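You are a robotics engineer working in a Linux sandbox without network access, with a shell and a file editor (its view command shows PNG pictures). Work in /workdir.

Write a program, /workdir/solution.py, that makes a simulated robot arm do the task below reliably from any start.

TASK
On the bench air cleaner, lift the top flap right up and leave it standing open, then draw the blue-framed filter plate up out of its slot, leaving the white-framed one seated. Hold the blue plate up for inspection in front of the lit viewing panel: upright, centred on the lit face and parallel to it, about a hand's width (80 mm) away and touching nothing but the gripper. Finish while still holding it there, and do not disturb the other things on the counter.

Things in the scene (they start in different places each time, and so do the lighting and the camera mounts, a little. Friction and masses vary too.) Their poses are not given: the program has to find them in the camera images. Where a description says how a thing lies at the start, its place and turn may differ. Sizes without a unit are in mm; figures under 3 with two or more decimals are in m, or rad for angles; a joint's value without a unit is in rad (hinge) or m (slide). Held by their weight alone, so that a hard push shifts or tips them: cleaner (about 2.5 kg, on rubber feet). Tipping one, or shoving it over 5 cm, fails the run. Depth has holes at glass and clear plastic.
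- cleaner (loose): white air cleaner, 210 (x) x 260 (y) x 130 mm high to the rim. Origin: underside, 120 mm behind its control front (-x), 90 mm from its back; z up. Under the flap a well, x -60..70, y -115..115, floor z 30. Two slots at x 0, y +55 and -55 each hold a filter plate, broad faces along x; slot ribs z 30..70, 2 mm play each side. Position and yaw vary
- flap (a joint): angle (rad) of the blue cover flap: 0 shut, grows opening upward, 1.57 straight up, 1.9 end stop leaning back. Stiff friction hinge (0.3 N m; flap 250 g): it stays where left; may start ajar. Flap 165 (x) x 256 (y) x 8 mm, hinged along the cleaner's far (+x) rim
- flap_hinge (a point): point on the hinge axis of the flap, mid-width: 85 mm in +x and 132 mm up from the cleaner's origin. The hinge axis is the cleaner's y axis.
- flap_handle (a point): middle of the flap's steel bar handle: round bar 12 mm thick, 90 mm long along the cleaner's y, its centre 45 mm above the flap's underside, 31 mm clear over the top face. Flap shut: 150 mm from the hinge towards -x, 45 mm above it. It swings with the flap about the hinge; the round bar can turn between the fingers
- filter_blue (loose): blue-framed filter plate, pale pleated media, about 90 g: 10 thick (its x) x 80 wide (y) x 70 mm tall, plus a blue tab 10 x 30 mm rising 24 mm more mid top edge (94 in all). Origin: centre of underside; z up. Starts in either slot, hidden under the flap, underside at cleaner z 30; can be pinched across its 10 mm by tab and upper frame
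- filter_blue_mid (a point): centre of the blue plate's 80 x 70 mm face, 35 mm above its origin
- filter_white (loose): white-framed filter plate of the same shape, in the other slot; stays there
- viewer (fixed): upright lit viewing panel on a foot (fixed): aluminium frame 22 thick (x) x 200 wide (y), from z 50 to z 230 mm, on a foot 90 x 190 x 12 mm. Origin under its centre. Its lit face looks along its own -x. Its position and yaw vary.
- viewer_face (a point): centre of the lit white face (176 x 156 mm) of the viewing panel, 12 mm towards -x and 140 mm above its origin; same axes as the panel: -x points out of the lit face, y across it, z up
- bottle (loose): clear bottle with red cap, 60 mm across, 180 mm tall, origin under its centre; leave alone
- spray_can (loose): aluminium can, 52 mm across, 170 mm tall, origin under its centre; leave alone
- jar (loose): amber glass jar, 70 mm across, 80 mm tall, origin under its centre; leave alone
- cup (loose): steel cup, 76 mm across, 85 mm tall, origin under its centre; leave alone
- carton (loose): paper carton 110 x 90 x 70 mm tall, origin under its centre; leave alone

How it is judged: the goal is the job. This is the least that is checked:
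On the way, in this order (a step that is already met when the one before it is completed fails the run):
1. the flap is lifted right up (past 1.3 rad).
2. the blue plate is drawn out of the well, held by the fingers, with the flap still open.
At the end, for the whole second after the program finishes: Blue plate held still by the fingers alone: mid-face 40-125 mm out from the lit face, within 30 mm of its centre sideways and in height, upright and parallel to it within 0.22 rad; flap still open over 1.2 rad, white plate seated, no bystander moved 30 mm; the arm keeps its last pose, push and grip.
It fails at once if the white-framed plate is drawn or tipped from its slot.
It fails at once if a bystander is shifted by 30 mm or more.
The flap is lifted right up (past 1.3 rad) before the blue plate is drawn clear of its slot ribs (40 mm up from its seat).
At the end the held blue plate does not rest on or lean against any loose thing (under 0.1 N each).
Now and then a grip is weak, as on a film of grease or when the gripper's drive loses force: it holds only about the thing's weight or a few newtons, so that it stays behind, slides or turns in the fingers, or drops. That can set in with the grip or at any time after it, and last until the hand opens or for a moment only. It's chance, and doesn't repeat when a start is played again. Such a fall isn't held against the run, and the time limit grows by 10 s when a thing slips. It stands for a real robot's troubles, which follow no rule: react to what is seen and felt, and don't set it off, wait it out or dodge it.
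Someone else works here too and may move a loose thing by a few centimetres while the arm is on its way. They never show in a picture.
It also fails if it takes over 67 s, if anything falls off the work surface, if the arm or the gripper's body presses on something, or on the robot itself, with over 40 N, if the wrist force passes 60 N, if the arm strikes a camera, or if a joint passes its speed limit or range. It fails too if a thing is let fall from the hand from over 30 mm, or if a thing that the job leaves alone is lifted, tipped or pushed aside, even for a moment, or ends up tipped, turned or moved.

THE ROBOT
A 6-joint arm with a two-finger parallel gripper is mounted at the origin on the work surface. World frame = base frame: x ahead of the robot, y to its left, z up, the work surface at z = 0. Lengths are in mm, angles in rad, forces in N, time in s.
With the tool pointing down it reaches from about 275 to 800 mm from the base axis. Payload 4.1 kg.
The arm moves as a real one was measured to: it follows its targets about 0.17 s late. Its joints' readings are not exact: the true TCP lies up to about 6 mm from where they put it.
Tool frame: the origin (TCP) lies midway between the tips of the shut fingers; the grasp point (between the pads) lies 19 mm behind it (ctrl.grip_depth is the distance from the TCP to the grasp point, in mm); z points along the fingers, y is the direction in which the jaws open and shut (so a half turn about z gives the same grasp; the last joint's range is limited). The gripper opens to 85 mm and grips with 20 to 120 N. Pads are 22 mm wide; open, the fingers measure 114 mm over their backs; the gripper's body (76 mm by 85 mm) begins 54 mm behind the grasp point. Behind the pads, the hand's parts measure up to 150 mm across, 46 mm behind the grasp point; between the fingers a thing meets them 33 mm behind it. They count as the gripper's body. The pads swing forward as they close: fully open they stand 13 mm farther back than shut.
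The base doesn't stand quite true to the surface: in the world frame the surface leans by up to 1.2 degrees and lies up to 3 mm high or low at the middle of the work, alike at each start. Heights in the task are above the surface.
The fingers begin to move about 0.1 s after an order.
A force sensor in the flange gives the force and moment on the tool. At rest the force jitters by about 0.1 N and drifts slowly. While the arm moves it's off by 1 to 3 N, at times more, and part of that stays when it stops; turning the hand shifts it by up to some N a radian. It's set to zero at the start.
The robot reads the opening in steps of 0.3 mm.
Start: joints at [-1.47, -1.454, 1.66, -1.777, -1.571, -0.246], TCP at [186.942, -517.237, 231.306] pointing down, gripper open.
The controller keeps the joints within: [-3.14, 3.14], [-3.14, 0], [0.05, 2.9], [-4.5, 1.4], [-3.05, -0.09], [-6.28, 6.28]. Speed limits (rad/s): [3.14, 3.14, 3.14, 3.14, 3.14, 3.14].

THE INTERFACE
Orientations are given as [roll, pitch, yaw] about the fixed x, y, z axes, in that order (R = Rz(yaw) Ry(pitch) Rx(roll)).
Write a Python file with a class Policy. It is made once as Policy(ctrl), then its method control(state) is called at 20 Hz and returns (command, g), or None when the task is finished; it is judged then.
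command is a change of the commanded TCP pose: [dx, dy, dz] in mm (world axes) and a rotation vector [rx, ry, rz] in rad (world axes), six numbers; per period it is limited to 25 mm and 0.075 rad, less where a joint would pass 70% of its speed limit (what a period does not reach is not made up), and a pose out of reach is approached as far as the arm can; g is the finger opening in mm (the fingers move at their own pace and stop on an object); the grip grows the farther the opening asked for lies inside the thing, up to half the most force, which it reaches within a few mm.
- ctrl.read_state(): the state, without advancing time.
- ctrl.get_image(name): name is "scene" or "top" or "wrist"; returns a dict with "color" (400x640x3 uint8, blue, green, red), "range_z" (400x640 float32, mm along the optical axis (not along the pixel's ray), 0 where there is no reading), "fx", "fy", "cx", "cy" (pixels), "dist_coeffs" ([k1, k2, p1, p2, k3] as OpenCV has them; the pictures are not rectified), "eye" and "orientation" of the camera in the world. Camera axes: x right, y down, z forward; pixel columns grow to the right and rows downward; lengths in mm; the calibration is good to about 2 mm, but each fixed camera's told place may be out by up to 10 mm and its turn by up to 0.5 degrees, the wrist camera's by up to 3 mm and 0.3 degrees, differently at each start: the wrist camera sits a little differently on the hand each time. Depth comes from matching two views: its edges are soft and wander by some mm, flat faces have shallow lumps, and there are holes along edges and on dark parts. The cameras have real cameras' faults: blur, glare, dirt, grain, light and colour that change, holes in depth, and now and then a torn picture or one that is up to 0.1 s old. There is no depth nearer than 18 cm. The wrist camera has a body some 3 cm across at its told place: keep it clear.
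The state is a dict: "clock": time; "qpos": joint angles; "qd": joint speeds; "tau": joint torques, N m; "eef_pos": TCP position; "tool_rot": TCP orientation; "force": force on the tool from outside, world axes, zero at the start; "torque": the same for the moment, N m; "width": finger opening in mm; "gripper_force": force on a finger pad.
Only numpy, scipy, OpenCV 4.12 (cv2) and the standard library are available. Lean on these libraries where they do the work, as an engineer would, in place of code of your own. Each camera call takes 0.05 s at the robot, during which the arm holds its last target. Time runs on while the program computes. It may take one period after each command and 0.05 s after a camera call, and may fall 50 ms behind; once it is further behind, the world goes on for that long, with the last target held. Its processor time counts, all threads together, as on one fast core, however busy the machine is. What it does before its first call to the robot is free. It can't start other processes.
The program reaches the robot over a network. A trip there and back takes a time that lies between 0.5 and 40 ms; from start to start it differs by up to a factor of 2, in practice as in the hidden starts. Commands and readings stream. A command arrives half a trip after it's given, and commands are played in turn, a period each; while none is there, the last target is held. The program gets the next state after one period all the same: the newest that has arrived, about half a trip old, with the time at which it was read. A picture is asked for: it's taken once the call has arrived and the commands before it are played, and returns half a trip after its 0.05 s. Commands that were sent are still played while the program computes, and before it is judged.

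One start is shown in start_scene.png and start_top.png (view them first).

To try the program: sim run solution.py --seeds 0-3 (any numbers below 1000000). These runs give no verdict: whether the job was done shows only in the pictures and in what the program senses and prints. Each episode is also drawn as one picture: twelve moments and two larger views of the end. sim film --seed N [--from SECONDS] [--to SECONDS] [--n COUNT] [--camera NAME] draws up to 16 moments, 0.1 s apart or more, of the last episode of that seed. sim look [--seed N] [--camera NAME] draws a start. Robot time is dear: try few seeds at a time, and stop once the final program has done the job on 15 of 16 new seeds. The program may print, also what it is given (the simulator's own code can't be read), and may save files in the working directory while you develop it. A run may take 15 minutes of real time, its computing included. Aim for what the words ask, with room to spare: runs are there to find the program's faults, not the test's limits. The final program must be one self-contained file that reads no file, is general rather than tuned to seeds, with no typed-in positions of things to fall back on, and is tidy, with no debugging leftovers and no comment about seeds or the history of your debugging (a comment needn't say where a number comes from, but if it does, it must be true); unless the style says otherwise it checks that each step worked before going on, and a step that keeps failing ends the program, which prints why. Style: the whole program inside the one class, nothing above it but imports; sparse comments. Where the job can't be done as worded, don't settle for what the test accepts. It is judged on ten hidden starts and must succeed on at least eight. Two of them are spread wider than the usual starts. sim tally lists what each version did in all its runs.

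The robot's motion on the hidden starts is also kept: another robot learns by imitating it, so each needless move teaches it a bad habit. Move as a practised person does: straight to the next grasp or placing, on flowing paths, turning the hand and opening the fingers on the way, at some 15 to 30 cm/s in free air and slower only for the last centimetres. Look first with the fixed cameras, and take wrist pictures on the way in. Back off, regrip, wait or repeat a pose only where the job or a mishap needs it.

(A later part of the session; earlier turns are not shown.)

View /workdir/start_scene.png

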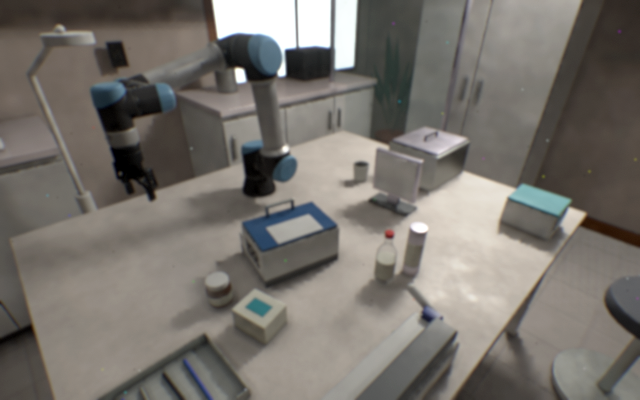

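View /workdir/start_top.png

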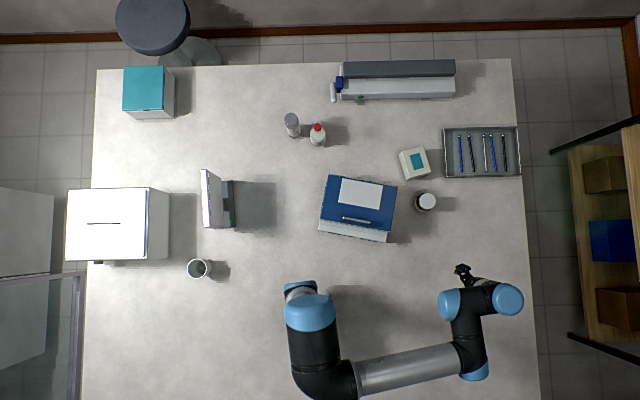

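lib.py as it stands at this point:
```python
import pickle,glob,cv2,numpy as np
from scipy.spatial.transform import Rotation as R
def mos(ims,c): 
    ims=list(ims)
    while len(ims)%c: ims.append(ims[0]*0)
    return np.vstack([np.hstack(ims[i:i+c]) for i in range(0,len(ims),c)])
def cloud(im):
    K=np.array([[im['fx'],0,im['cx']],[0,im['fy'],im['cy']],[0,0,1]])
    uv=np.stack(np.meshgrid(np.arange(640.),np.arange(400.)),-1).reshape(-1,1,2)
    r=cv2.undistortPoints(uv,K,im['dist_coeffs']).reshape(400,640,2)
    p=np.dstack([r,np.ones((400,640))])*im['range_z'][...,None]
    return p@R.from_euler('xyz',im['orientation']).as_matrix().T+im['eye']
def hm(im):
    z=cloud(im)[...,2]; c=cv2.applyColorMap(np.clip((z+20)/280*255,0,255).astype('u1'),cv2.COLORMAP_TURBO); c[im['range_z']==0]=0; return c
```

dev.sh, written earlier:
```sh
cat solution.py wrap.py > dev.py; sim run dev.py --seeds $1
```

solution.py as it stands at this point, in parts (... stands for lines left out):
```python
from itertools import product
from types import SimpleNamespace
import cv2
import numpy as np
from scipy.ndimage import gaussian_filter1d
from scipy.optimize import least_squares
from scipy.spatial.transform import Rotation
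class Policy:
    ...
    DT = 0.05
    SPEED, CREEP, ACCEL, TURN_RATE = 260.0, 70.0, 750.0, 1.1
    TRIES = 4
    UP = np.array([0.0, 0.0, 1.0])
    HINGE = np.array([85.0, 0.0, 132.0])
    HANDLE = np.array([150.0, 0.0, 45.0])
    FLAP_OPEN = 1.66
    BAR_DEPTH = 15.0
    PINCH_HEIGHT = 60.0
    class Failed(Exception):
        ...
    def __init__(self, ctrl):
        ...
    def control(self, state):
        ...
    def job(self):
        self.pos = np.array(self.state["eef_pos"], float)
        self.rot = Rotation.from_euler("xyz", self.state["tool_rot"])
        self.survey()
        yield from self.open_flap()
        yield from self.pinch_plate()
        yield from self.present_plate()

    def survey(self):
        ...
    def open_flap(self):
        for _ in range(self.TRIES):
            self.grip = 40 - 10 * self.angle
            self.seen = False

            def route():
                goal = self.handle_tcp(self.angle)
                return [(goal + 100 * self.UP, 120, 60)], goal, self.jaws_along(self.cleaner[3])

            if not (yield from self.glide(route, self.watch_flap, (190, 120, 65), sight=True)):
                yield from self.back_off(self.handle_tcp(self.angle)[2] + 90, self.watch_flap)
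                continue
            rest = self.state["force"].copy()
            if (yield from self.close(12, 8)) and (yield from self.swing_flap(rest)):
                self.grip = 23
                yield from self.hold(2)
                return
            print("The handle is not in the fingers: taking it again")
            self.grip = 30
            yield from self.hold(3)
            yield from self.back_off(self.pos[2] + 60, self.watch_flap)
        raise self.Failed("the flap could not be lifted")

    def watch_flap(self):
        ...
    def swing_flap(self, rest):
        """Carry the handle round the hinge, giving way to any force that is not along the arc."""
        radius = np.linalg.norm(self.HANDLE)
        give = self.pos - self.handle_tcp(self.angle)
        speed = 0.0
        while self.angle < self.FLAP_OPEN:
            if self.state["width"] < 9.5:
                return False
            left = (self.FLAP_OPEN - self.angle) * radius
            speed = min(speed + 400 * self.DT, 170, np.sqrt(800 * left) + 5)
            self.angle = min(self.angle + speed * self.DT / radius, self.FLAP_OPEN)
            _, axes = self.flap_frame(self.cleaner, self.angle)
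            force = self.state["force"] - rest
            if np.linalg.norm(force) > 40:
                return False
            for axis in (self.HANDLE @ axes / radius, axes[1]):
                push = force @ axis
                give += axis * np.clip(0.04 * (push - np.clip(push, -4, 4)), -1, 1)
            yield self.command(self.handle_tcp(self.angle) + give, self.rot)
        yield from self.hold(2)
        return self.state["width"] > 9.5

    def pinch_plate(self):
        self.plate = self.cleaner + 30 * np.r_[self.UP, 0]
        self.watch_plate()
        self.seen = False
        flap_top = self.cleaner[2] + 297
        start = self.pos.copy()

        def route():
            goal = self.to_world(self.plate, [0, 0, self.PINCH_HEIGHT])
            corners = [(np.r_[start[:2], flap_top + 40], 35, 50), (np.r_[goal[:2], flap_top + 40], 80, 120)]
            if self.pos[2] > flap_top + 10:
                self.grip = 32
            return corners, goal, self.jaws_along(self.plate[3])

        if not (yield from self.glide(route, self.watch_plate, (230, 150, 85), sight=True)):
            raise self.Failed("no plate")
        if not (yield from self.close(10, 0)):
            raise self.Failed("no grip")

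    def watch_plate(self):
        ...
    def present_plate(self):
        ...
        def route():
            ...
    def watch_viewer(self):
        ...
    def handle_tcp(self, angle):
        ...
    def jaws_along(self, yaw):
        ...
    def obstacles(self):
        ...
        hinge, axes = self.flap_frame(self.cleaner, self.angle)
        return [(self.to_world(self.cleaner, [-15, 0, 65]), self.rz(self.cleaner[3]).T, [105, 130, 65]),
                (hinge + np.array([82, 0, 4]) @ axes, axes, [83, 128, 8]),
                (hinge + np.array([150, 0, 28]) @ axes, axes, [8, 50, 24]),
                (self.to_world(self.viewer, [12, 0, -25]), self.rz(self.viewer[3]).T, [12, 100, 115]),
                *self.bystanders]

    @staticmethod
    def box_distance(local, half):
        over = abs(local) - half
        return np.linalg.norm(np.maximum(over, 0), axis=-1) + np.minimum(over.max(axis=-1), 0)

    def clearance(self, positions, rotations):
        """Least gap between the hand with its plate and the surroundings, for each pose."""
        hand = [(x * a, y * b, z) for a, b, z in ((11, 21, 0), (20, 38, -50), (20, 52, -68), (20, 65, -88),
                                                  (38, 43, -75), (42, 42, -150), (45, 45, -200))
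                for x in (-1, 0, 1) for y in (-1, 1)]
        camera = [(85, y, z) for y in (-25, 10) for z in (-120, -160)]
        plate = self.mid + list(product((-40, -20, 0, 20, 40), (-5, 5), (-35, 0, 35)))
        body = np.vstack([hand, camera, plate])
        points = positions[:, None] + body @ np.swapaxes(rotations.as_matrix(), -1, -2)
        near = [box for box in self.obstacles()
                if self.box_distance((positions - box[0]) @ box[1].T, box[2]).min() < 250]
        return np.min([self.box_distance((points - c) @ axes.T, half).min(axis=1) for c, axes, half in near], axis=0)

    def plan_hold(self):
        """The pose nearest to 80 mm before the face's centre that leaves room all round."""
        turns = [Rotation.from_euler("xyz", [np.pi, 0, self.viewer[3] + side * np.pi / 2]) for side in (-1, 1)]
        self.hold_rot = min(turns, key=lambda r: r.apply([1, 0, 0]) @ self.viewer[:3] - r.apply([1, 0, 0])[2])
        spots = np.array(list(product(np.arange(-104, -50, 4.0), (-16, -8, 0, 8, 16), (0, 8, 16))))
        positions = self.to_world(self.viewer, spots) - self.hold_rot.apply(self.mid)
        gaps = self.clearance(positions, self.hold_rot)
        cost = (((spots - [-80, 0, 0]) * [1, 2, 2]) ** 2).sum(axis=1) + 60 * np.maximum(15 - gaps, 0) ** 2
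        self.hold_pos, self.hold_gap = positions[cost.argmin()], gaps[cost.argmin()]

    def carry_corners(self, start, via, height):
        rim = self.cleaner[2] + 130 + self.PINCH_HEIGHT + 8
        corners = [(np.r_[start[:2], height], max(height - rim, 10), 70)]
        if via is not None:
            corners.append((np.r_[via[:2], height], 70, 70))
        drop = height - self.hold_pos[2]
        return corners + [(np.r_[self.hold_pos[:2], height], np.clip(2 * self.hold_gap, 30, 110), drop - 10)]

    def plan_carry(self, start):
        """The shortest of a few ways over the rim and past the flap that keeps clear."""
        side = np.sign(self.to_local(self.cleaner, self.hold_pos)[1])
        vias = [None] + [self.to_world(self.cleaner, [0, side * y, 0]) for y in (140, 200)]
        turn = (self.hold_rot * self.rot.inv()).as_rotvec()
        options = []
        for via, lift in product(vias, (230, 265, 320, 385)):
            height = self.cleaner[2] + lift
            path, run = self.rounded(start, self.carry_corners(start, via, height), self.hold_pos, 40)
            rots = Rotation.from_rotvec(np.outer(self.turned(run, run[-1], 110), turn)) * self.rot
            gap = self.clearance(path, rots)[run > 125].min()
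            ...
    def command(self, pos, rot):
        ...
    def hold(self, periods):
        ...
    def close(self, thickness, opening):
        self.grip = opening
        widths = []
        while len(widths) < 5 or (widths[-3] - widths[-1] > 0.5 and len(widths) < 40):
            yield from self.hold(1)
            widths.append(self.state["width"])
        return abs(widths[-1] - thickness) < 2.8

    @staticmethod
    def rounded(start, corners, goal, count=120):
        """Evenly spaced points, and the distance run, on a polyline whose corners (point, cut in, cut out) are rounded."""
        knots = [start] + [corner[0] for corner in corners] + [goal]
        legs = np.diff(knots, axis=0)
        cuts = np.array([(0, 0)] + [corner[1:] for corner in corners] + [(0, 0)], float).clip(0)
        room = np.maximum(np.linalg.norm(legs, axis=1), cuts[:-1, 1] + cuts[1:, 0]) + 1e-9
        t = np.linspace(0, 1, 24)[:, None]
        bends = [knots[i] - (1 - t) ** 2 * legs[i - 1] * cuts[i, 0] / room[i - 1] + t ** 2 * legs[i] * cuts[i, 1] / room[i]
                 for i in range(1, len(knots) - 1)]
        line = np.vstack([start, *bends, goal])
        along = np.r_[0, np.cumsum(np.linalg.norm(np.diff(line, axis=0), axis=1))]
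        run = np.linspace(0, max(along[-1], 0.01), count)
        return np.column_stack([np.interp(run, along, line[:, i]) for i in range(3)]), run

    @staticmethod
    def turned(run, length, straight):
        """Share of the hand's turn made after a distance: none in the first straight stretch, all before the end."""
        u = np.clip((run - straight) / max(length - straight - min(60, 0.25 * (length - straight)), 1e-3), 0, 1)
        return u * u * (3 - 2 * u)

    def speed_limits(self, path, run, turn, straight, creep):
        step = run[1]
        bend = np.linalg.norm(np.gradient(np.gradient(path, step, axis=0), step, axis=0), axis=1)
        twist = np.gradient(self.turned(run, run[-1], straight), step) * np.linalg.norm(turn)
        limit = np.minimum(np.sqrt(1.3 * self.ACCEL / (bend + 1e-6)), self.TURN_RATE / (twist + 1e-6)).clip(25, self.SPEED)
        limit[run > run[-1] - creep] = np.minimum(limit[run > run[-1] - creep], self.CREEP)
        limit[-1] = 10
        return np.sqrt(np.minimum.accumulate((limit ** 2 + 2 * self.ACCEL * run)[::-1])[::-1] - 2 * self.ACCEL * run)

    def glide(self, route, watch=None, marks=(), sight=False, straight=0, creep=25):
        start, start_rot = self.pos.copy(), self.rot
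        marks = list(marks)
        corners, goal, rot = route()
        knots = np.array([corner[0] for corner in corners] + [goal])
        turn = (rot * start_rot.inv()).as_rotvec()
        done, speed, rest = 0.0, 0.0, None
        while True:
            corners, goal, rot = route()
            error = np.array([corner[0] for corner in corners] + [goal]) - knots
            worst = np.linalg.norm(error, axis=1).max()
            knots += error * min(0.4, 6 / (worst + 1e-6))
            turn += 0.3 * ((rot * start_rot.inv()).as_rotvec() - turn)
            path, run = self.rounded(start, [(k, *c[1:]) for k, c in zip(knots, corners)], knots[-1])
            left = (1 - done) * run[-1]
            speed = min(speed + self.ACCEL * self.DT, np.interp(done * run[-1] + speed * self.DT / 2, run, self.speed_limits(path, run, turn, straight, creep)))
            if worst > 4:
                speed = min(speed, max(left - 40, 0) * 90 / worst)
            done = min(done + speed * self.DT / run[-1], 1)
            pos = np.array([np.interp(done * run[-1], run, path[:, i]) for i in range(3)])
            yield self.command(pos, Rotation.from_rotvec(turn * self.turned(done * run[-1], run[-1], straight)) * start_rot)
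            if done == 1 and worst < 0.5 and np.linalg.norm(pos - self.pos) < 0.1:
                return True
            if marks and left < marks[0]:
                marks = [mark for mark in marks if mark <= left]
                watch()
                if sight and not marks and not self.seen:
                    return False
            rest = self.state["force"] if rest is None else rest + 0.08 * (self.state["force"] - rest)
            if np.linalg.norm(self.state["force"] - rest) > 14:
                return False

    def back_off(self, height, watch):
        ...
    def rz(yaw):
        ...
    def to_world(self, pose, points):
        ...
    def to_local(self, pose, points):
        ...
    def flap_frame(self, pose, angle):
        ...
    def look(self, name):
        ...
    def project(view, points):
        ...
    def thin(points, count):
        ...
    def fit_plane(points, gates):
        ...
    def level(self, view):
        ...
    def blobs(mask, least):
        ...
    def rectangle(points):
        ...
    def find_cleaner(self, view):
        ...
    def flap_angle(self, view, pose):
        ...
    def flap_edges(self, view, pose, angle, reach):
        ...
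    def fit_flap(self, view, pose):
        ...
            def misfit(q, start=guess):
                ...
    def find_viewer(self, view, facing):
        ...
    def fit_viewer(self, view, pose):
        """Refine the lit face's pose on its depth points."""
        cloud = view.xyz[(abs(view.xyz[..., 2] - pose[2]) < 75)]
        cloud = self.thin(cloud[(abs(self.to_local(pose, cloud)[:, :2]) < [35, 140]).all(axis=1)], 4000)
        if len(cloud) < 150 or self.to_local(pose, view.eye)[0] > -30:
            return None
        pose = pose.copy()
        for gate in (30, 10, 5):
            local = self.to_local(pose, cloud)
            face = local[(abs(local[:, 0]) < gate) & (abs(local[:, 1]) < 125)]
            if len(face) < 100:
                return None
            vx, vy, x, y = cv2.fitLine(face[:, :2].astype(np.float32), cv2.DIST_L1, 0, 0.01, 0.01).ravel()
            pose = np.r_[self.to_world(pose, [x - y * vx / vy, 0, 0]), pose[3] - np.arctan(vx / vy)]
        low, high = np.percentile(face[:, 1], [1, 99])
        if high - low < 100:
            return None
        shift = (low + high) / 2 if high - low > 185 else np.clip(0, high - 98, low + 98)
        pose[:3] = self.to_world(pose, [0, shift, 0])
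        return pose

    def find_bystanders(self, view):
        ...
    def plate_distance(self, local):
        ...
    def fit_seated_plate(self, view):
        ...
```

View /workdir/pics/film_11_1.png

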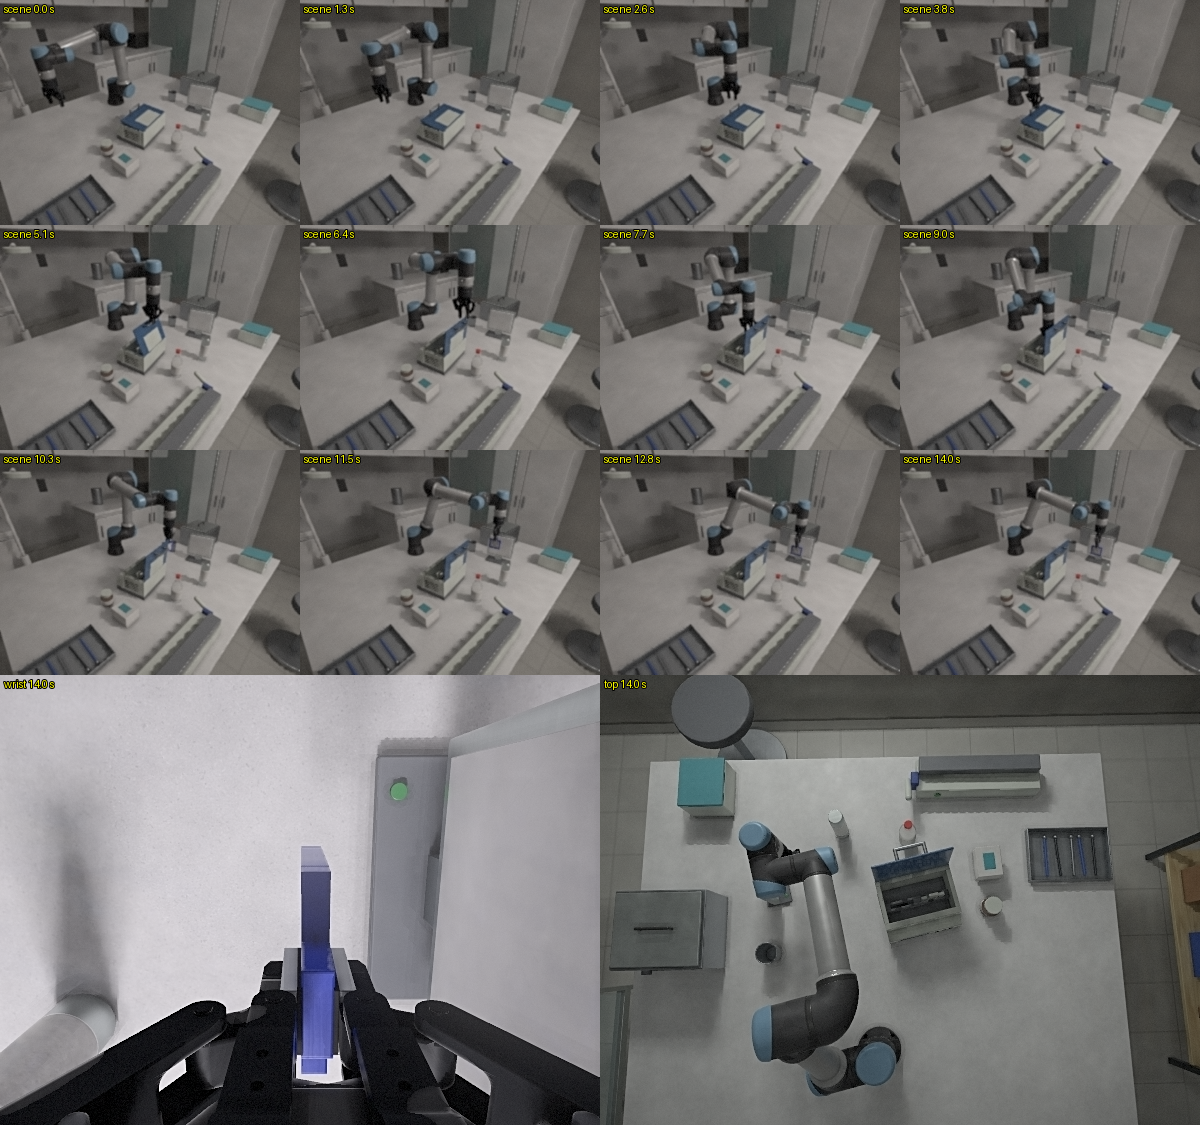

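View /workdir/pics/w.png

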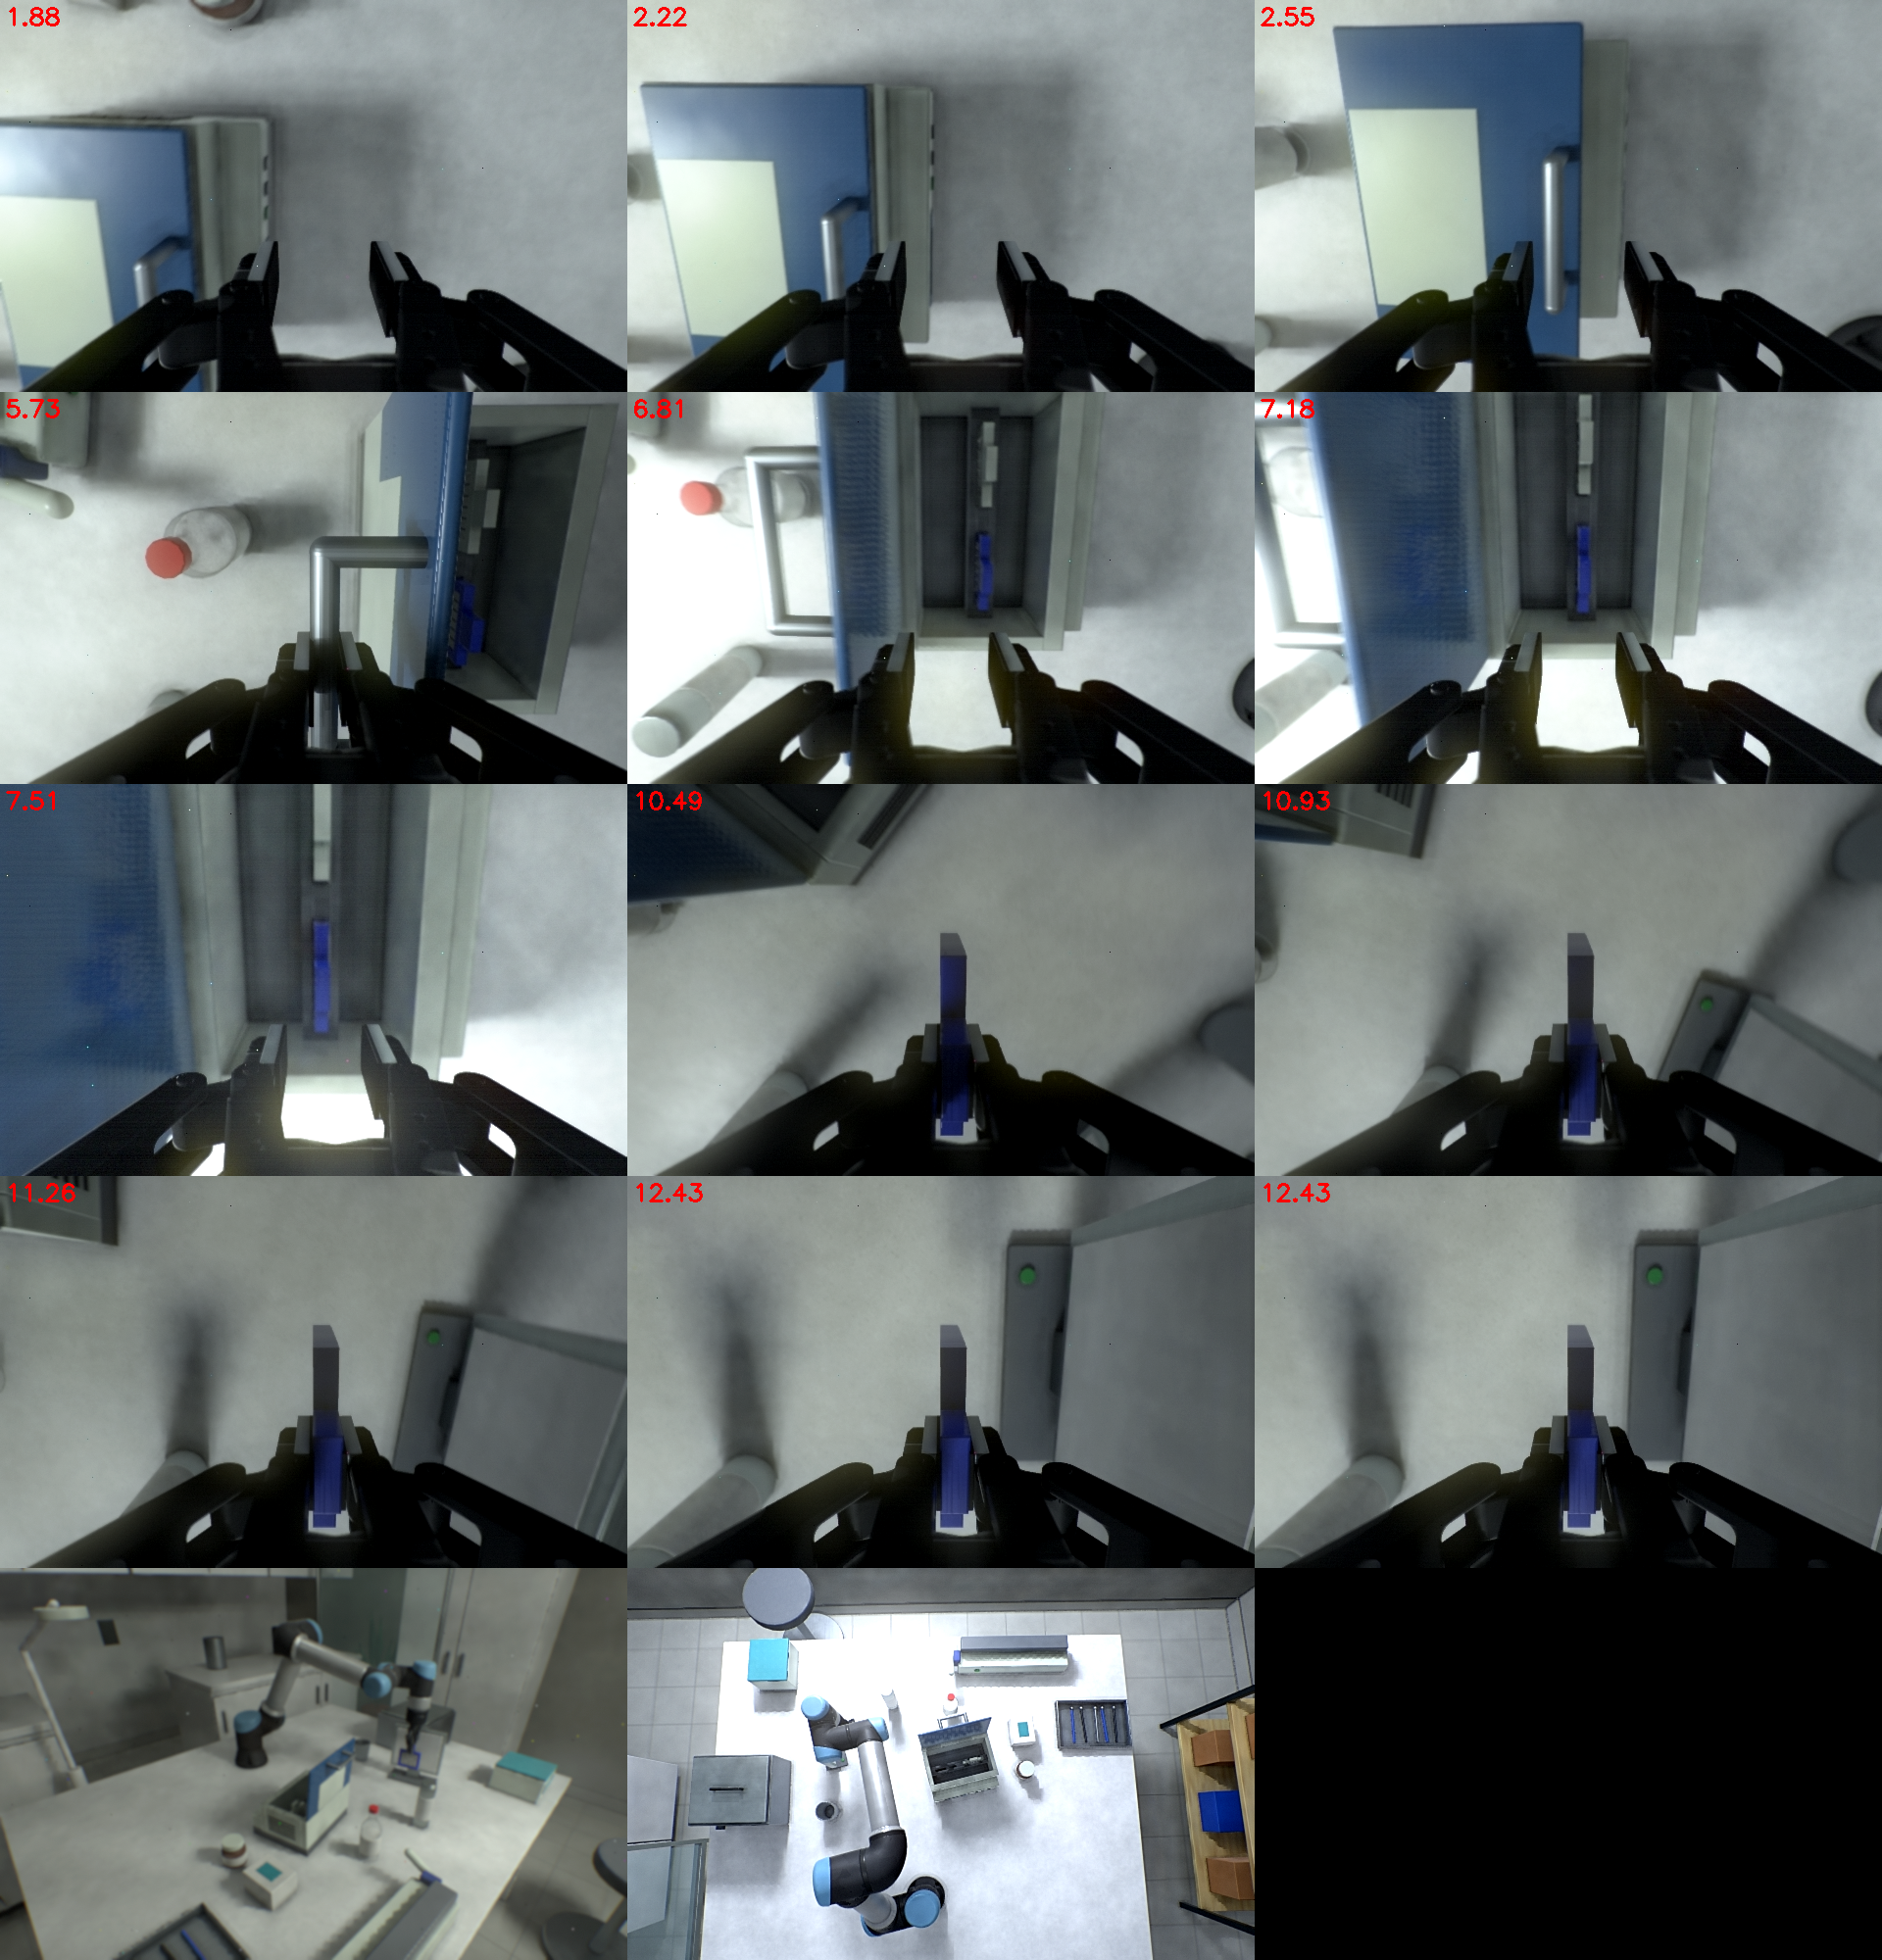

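```bash
cd /workdir; cat > k.py <<'E'
from lib import *
np.set_printoptions(precision=3,suppress=True)
log,ims,notes,S=pickle.load(open('data/r_14531.pkl','rb'))
def fk(q):
    T=np.diag([-1.,-1,1,1])
    for t,d,a,al in zip(q,(162.5,0,0,133.3,99.7,99.6),(0,-425,-392.2,0,0,0),(np.pi/2,0,0,np.pi/2,-np.pi/2,0)):
        c,s,ca,sa=np.cos(t),np.sin(t),np.cos(al),np.sin(al)
        T=T@np.array([[c,-s*ca,s*sa,a*c],[s,c*ca,-c*sa,a*s],[0,sa,ca,d],[0,0,0,1]])
    return T
for st,_,_ in log[::30]:
    T=fk(st['qpos']);print(st['qpos'],T[:3,:3].T@(st['eef_pos']-T[:3,3]),R.from_matrix(T[:3,:3].T@R.from_euler('xyz',st['tool_rot']).as_matrix()).as_rotvec())
E
python3 k.py; for s in $(seq 10 33); do sim look --seed $s --camera top; done | tail -3; ls pics
```

```text
[-1.47  -1.454  1.66  -1.777 -1.571 -0.246] [ -0.654  -0.272 173.259] [-0.     0.    -1.571]
[-0.946 -1.719  1.858 -1.71  -1.571  0.369] [ -0.69    0.157 173.272] [ 0.    -0.    -1.571]
[-0.618 -1.591  1.944 -1.923 -1.572  0.735] [ -0.594   0.386 173.23 ] [ 0.    -0.    -1.571]
[-0.446 -1.366  1.424 -1.629 -1.571  0.906] [ -0.511   0.489 173.288] [ 0.    -0.    -1.571]
[-0.406 -1.391  1.307 -1.487 -1.571  0.945] [ -0.492   0.508 173.317] [ 0.    -0.    -1.571]
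[-0.442 -1.423  1.998 -2.146 -1.571  0.899] [ -0.539   0.466 173.191] [ 0.    -0.    -1.571]
[-0.278 -1.59   1.793 -1.774 -1.571  1.318] [ -0.276   0.652 173.26 ] [ 0.    -0.    -1.571]
[ 0.225 -1.111  1.279 -1.739 -1.571  3.133] [  0.699   0.108 173.267] [ 0.     0.    -1.571]
picture: /workdir/pics/look_22.png
picture: /workdir/pics/look_23.png
picture: /workdir/pics/look_24.png
a.png
b.png
depth.png
film_10_0.png
film_10_1.png
film_11_1.png
look_1.png
look_10.png
look_11.png
look_12.png
look_13.png
look_14.png
look_15.png
look_16.png
look_17.png
look_18.png
look_19.png
look_2.png
look_20.png
look_21.png
look_22.png
look_23.png
look_24.png
look_3.png
look_4.png
look_5.png
look_6.png
look_7.png
look_8.png
look_9.png
scenes.png
tops.png
w.png
w0.png
w1.png
```

```bash
cd /workdir; python3 -c "
from lib import *
I=[cv2.imread('pics/look_%d.png'%i) for i in range(1,25)];print(I[0].shape)
cv2.imwrite('pics/a.png',mos([cv2.resize(i,(640,400))[50:310,130:490] for i in I],5))"
```

View /workdir/pics/a.png

```text
(400, 640, 3)
```

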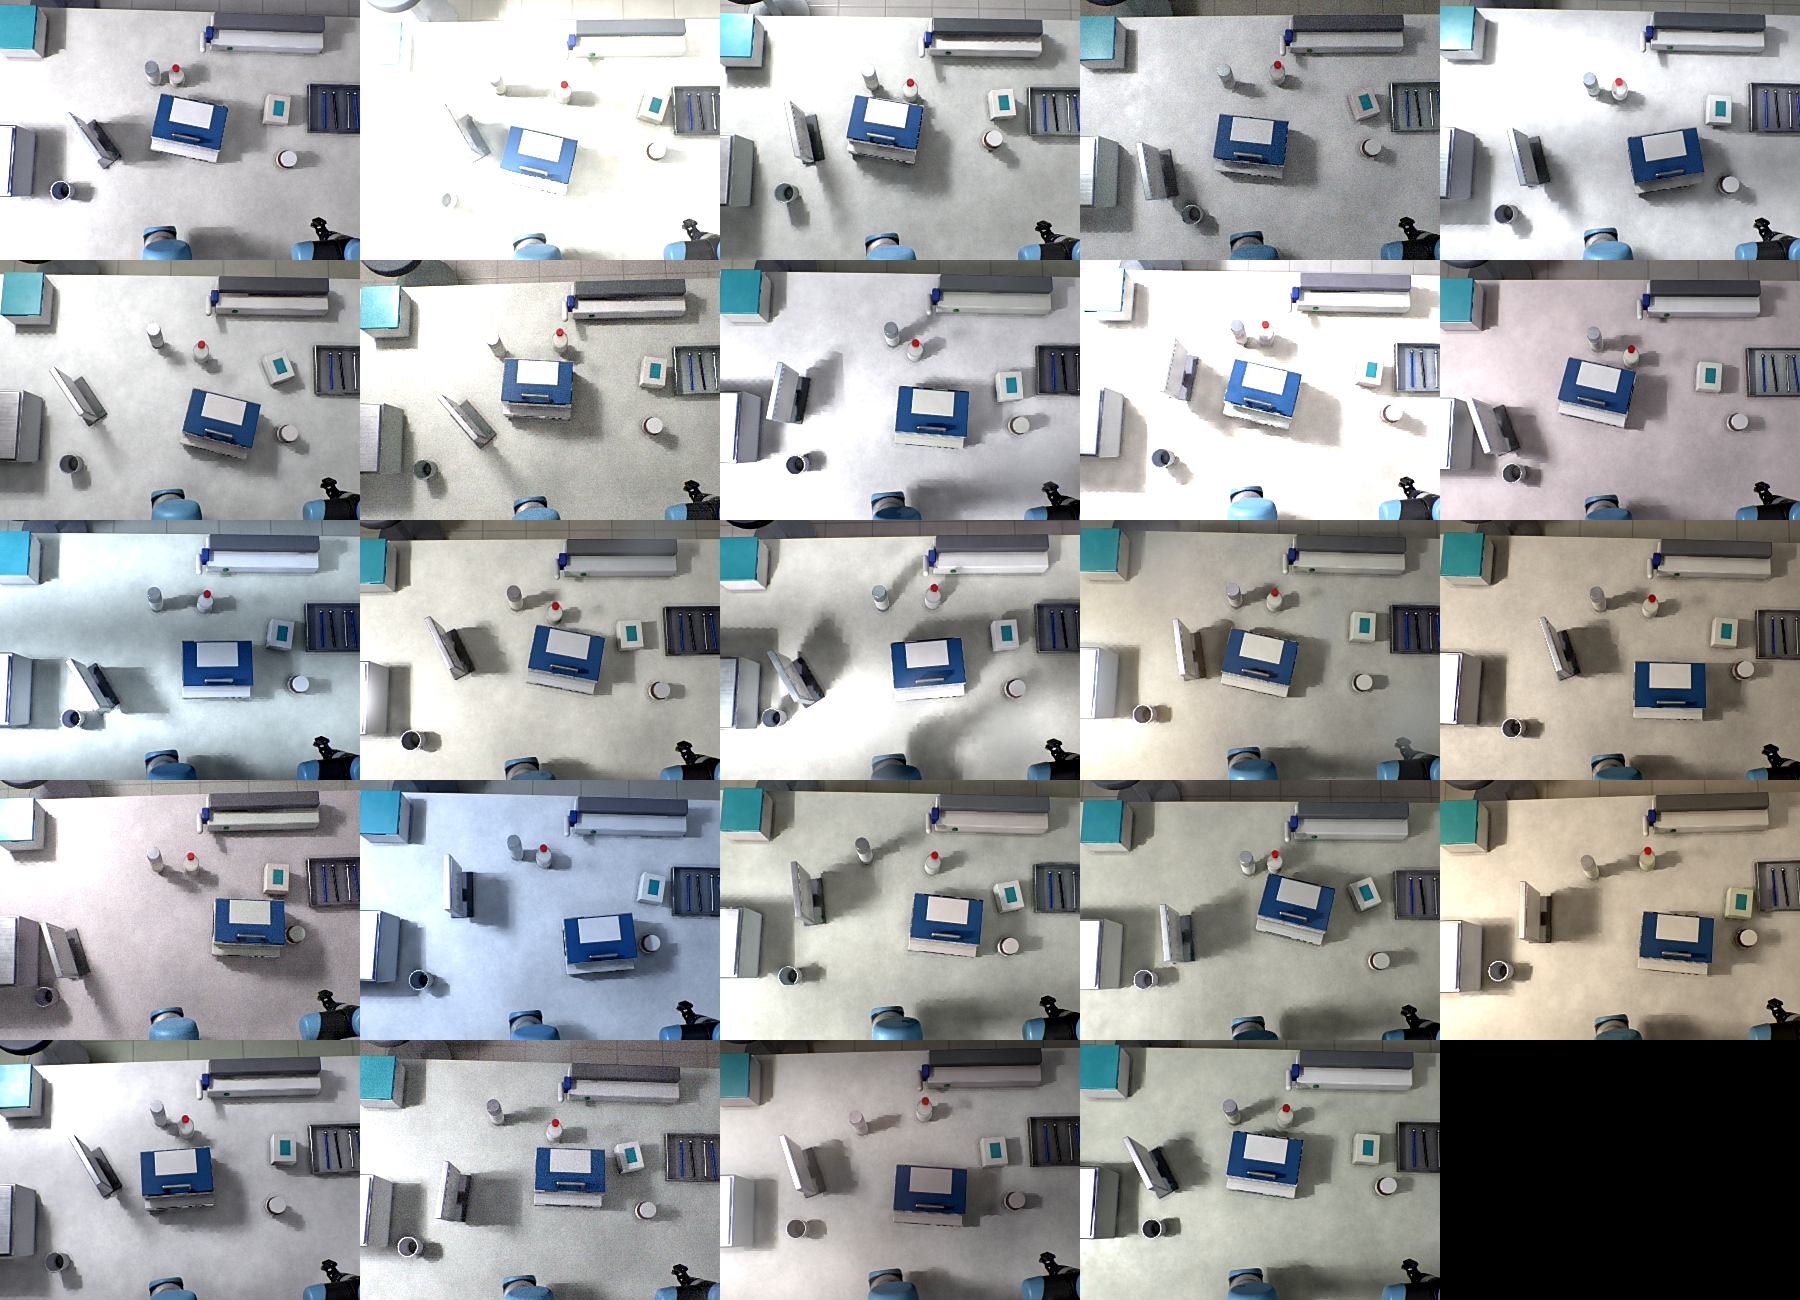

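```bash
cd /workdir; rm pics/look_*; cat > ed.py <<'E'
import re
def load(): return open('/workdir/solution.py').read()
def save(s): open('/workdir/solution.py','w').write(s)
def rep(a,b):
    s=load(); assert s.count(a)==1,(s.count(a),a); save(s.replace(a,b))
def meth(name,new):
    s=load()
    m=re.search(r'(    @staticmethod\n)?    def %s\(.*?(?=\n    @|\n    def |\n    # |\Z)'%name,s,re.S); assert m,name
    save(s[:m.start()]+new.strip('\n')+'\n'+s[m.end():] if new else s[:m.start()]+s[m.end()+1:])
E
python3 - <<'E'
from ed import *
meth('command','''
    @staticmethod
    def kinematics(joints):
        """TCP position, tool rotation and Jacobian of the arm (a UR5e's link lengths)."""
        frame, origins, axes = np.diag([-1.0, -1, 1, 1]), [], []
        for q, d, a, twist in zip(joints - [0, 0, 0, 0, 0, np.pi / 2], (162.5, 0, 0, 133.3, 99.7, 272.9),
                                  (0, -425, -392.2, 0, 0, 0), (1, 0, 0, 1, -1, 0)):
            origins.append(frame[:3, 3])
            axes.append(frame[:3, 2])
            c, s, flat = np.cos(q), np.sin(q), 1 - abs(twist)
            frame = frame @ [[c, -s * flat, s * twist, a * c], [s, c * flat, -c * twist, a * s],
                             [0, twist, flat, d], [0, 0, 0, 1]]
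        jacobian = np.hstack([np.cross(axes, frame[:3, 3] - origins), axes]).T
        return frame[:3, 3], Rotation.from_matrix(frame[:3, :3]), jacobian

    def solve_joints(self, pos, rot, joints):
        """Joints for a pose, or for the nearest the arm gets with its elbow still bent, and the miss."""
        for _ in range(12):
            at, turned, jacobian = self.kinematics(joints)
            miss = np.r_[pos - at, (rot * turned.inv()).as_rotvec()] * self.WEIGHT
            step = np.linalg.solve(jacobian * self.WEIGHT[:, None], miss)
            if joints[2] + step[2] < 0.22:
                step = np.linalg.lstsq(jacobian * self.WEIGHT[:, None] * [1, 1, 0, 1, 1, 1],
                                       miss - jacobian[:, 2] * self.WEIGHT * (0.22 - joints[2]), rcond=None)[0]
                step[2] = 0.22 - joints[2]
            if abs(step).max() < 2e-5:
                break
            joints = joints + step / max(1, 2 * abs(step).max())
        return joints, np.linalg.norm(miss)

    def command(self, pos, rot):
        """A step towards a pose, kept to what the arm plays in full so that the commanded pose stays known."""
        change = self.solve_joints(pos, rot, self.joints)[0] - self.joints
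        step = self.kinematics(self.joints)[2] @ change
        self.joints = self.joints + change / max(1, abs(change).max() / 0.1, np.linalg.norm(step[:3]) / 23,
                                                 np.linalg.norm(step[3:]) / 0.07)
        pos, rot, _ = self.kinematics(self.joints)
        step = np.r_[pos - self.pos, (rot * self.rot.inv()).as_rotvec()]
        self.pos, self.rot = pos, rot
        return step, self.grip
''')
rep("    TRIES = 4\n","    TRIES = 4\n    WEIGHT = np.array([1, 1, 1, 1000, 1000, 1000])\n")
rep('''self.state["tool_rot"])
''','''self.state["tool_rot"])
        self.joints = self.solve_joints(self.pos, self.rot, np.array(self.state["qpos"]))[0]
''')
rep("self.close(12, 8)","self.close(12, 10.5)")
rep('''            if self.state["width"] < 9.5:
                return False
''','''            if self.state["gripper_force"] < 0.1:
                return False
''')
rep('return self.state["width"] > 9.5','return self.state["gripper_force"] > 0.1')
rep('''            vx, vy, x, y = cv2.fitLine(face[:, :2].astype(np.float32), cv2.DIST_L1, 0, 0.01, 0.01).ravel()
            pose = np.r_[self.to_world(pose, [x - y * vx / vy, 0, 0]), pose[3] - np.arctan(vx / vy)]
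''','''            slope, offset = np.polyfit(face[:, 1], face[:, 0], 1)
            pose = np.r_[self.to_world(pose, [offset, 0, 0]), pose[3] - np.arctan(slope)]
''')
rep("for gate in (30, 10, 5):","for gate in (30, 12, 6, 4):")
rep('''            speed = min(speed + self.ACCEL * self.DT, np.interp(done * run[-1] + speed * self.DT / 2, run, self.speed_limits(path, run, turn, straight, creep)))
''','''            limit = np.interp(done * run[-1] + speed * self.DT / 2, run, self.speed_limits(path, run, turn, straight, creep))
            speed = min(speed + self.ACCEL * self.DT, limit, np.sqrt(self.ACCEL * left) + 5)
''')
rep("        limit[-1] = 10\n","")
rep('''            done = min(done + speed * self.DT / run[-1], 1)
''','''            # The arm holds its target during a picture, so the steps on either side of it are longer.
            due = bool(marks) and left < marks[0]
            done = min(done + speed * self.DT * (1.6 if due or looked else 1) / run[-1], 1)
''')
rep("            if marks and left < marks[0]:\n","            looked = due\n            if due:\n")
rep("done, speed, rest = 0.0, 0.0, None","done, speed, rest, looked = 0.0, 0.0, None, False")
rep("(190, 120, 65)","(200, 130, 75)")
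rep("(230, 150, 85)","(230, 105)")
rep("self.viewer[3] + side","self.viewer[3] + side")
E
sh dev.sh 0,2,3,4,5,6,7,8 || true
```

```text
seed 0: ran (13.42 s, 0.24 s of it while the program computed)
  peaks (forces smoothed over 0.04 s; joint_speed as a share of its limit): {'wrist_N': 15.34, 'joint_speed': 0.49}
  printed:
    id 14350 t 11.8167 hold [-67.49, 0.15, 25.36] 14.566
seed 2: ran (13.2 s, 0.24 s of it while the program computed)
  peaks (forces smoothed over 0.04 s; joint_speed as a share of its limit): {'wrist_N': 18.78, 'joint_speed': 0.53}
  printed:
    id 14628 t 11.575 hold [-80.46, 0.12, 25.19] 27.459
seed 3: ran (13.57 s, 0.23 s of it while the program computed)
  peaks (forces smoothed over 0.04 s; joint_speed as a share of its limit): {'wrist_N': 17.75, 'joint_speed': 0.37}
  printed:
    id 14627 t 11.8917 hold [-80.57, 0.38, 25.19] 27.459
seed 4: ran (13.14 s, 0.27 s of it while the program computed)
  peaks (forces smoothed over 0.04 s; joint_speed as a share of its limit): {'wrist_N': 20.36, 'joint_speed': 0.5}
  printed:
    id 14547 t 11.5333 hold [-80.02, 0.11, 25.24] 27.459
seed 5: ran (12.95 s, 0.16 s of it while the program computed)
  peaks (forces smoothed over 0.04 s; joint_speed as a share of its limit): {'wrist_N': 21.32, 'joint_speed': 0.49}
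  printed:
    id 14435 t 11.275 hold [-80.8, 0.28, 25.45] 27.459
seed 6: ran (13.05 s, 0.22 s of it while the program computed)
  peaks (forces smoothed over 0.04 s; joint_speed as a share of its limit): {'wrist_N': 19.09, 'joint_speed': 0.48}
  printed:
    id 14485 t 11.3917 hold [-80.43, 0.39, 25.33] 27.459
seed 7: ran (13.59 s, 0.19 s of it while the program computed)
  peaks (forces smoothed over 0.04 s; joint_speed as a share of its limit): {'wrist_N': 19.11, 'joint_speed': 0.51}
  printed:
    id 14381 t 11.9333 hold [-80.24, -0.06, 25.43] 27.459
seed 8: ran (13.82 s, 0.24 s of it while the program computed)
  peaks (forces smoothed over 0.04 s; joint_speed as a share of its limit): {'wrist_N': 20.2, 'joint_speed': 0.46}
  printed:
    id 14521 t 12.1667 hold [-80.08, -0.61, 25.45] 14.751
seed 0 drawn, picture: /workdir/pics/film_19_0.png
seed 2 drawn, picture: /workdir/pics/film_19_2.png
seed 3 drawn, picture: /workdir/pics/film_19_3.png
seed 4 drawn, picture: /workdir/pics/film_19_4.png
seed 5 drawn, picture: /workdir/pics/film_19_5.png
seed 6 drawn, picture: /workdir/pics/film_19_6.png
seed 7 drawn, picture: /workdir/pics/film_19_7.png
seed 8 drawn, picture: /workdir/pics/film_19_8.png
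8 run
```

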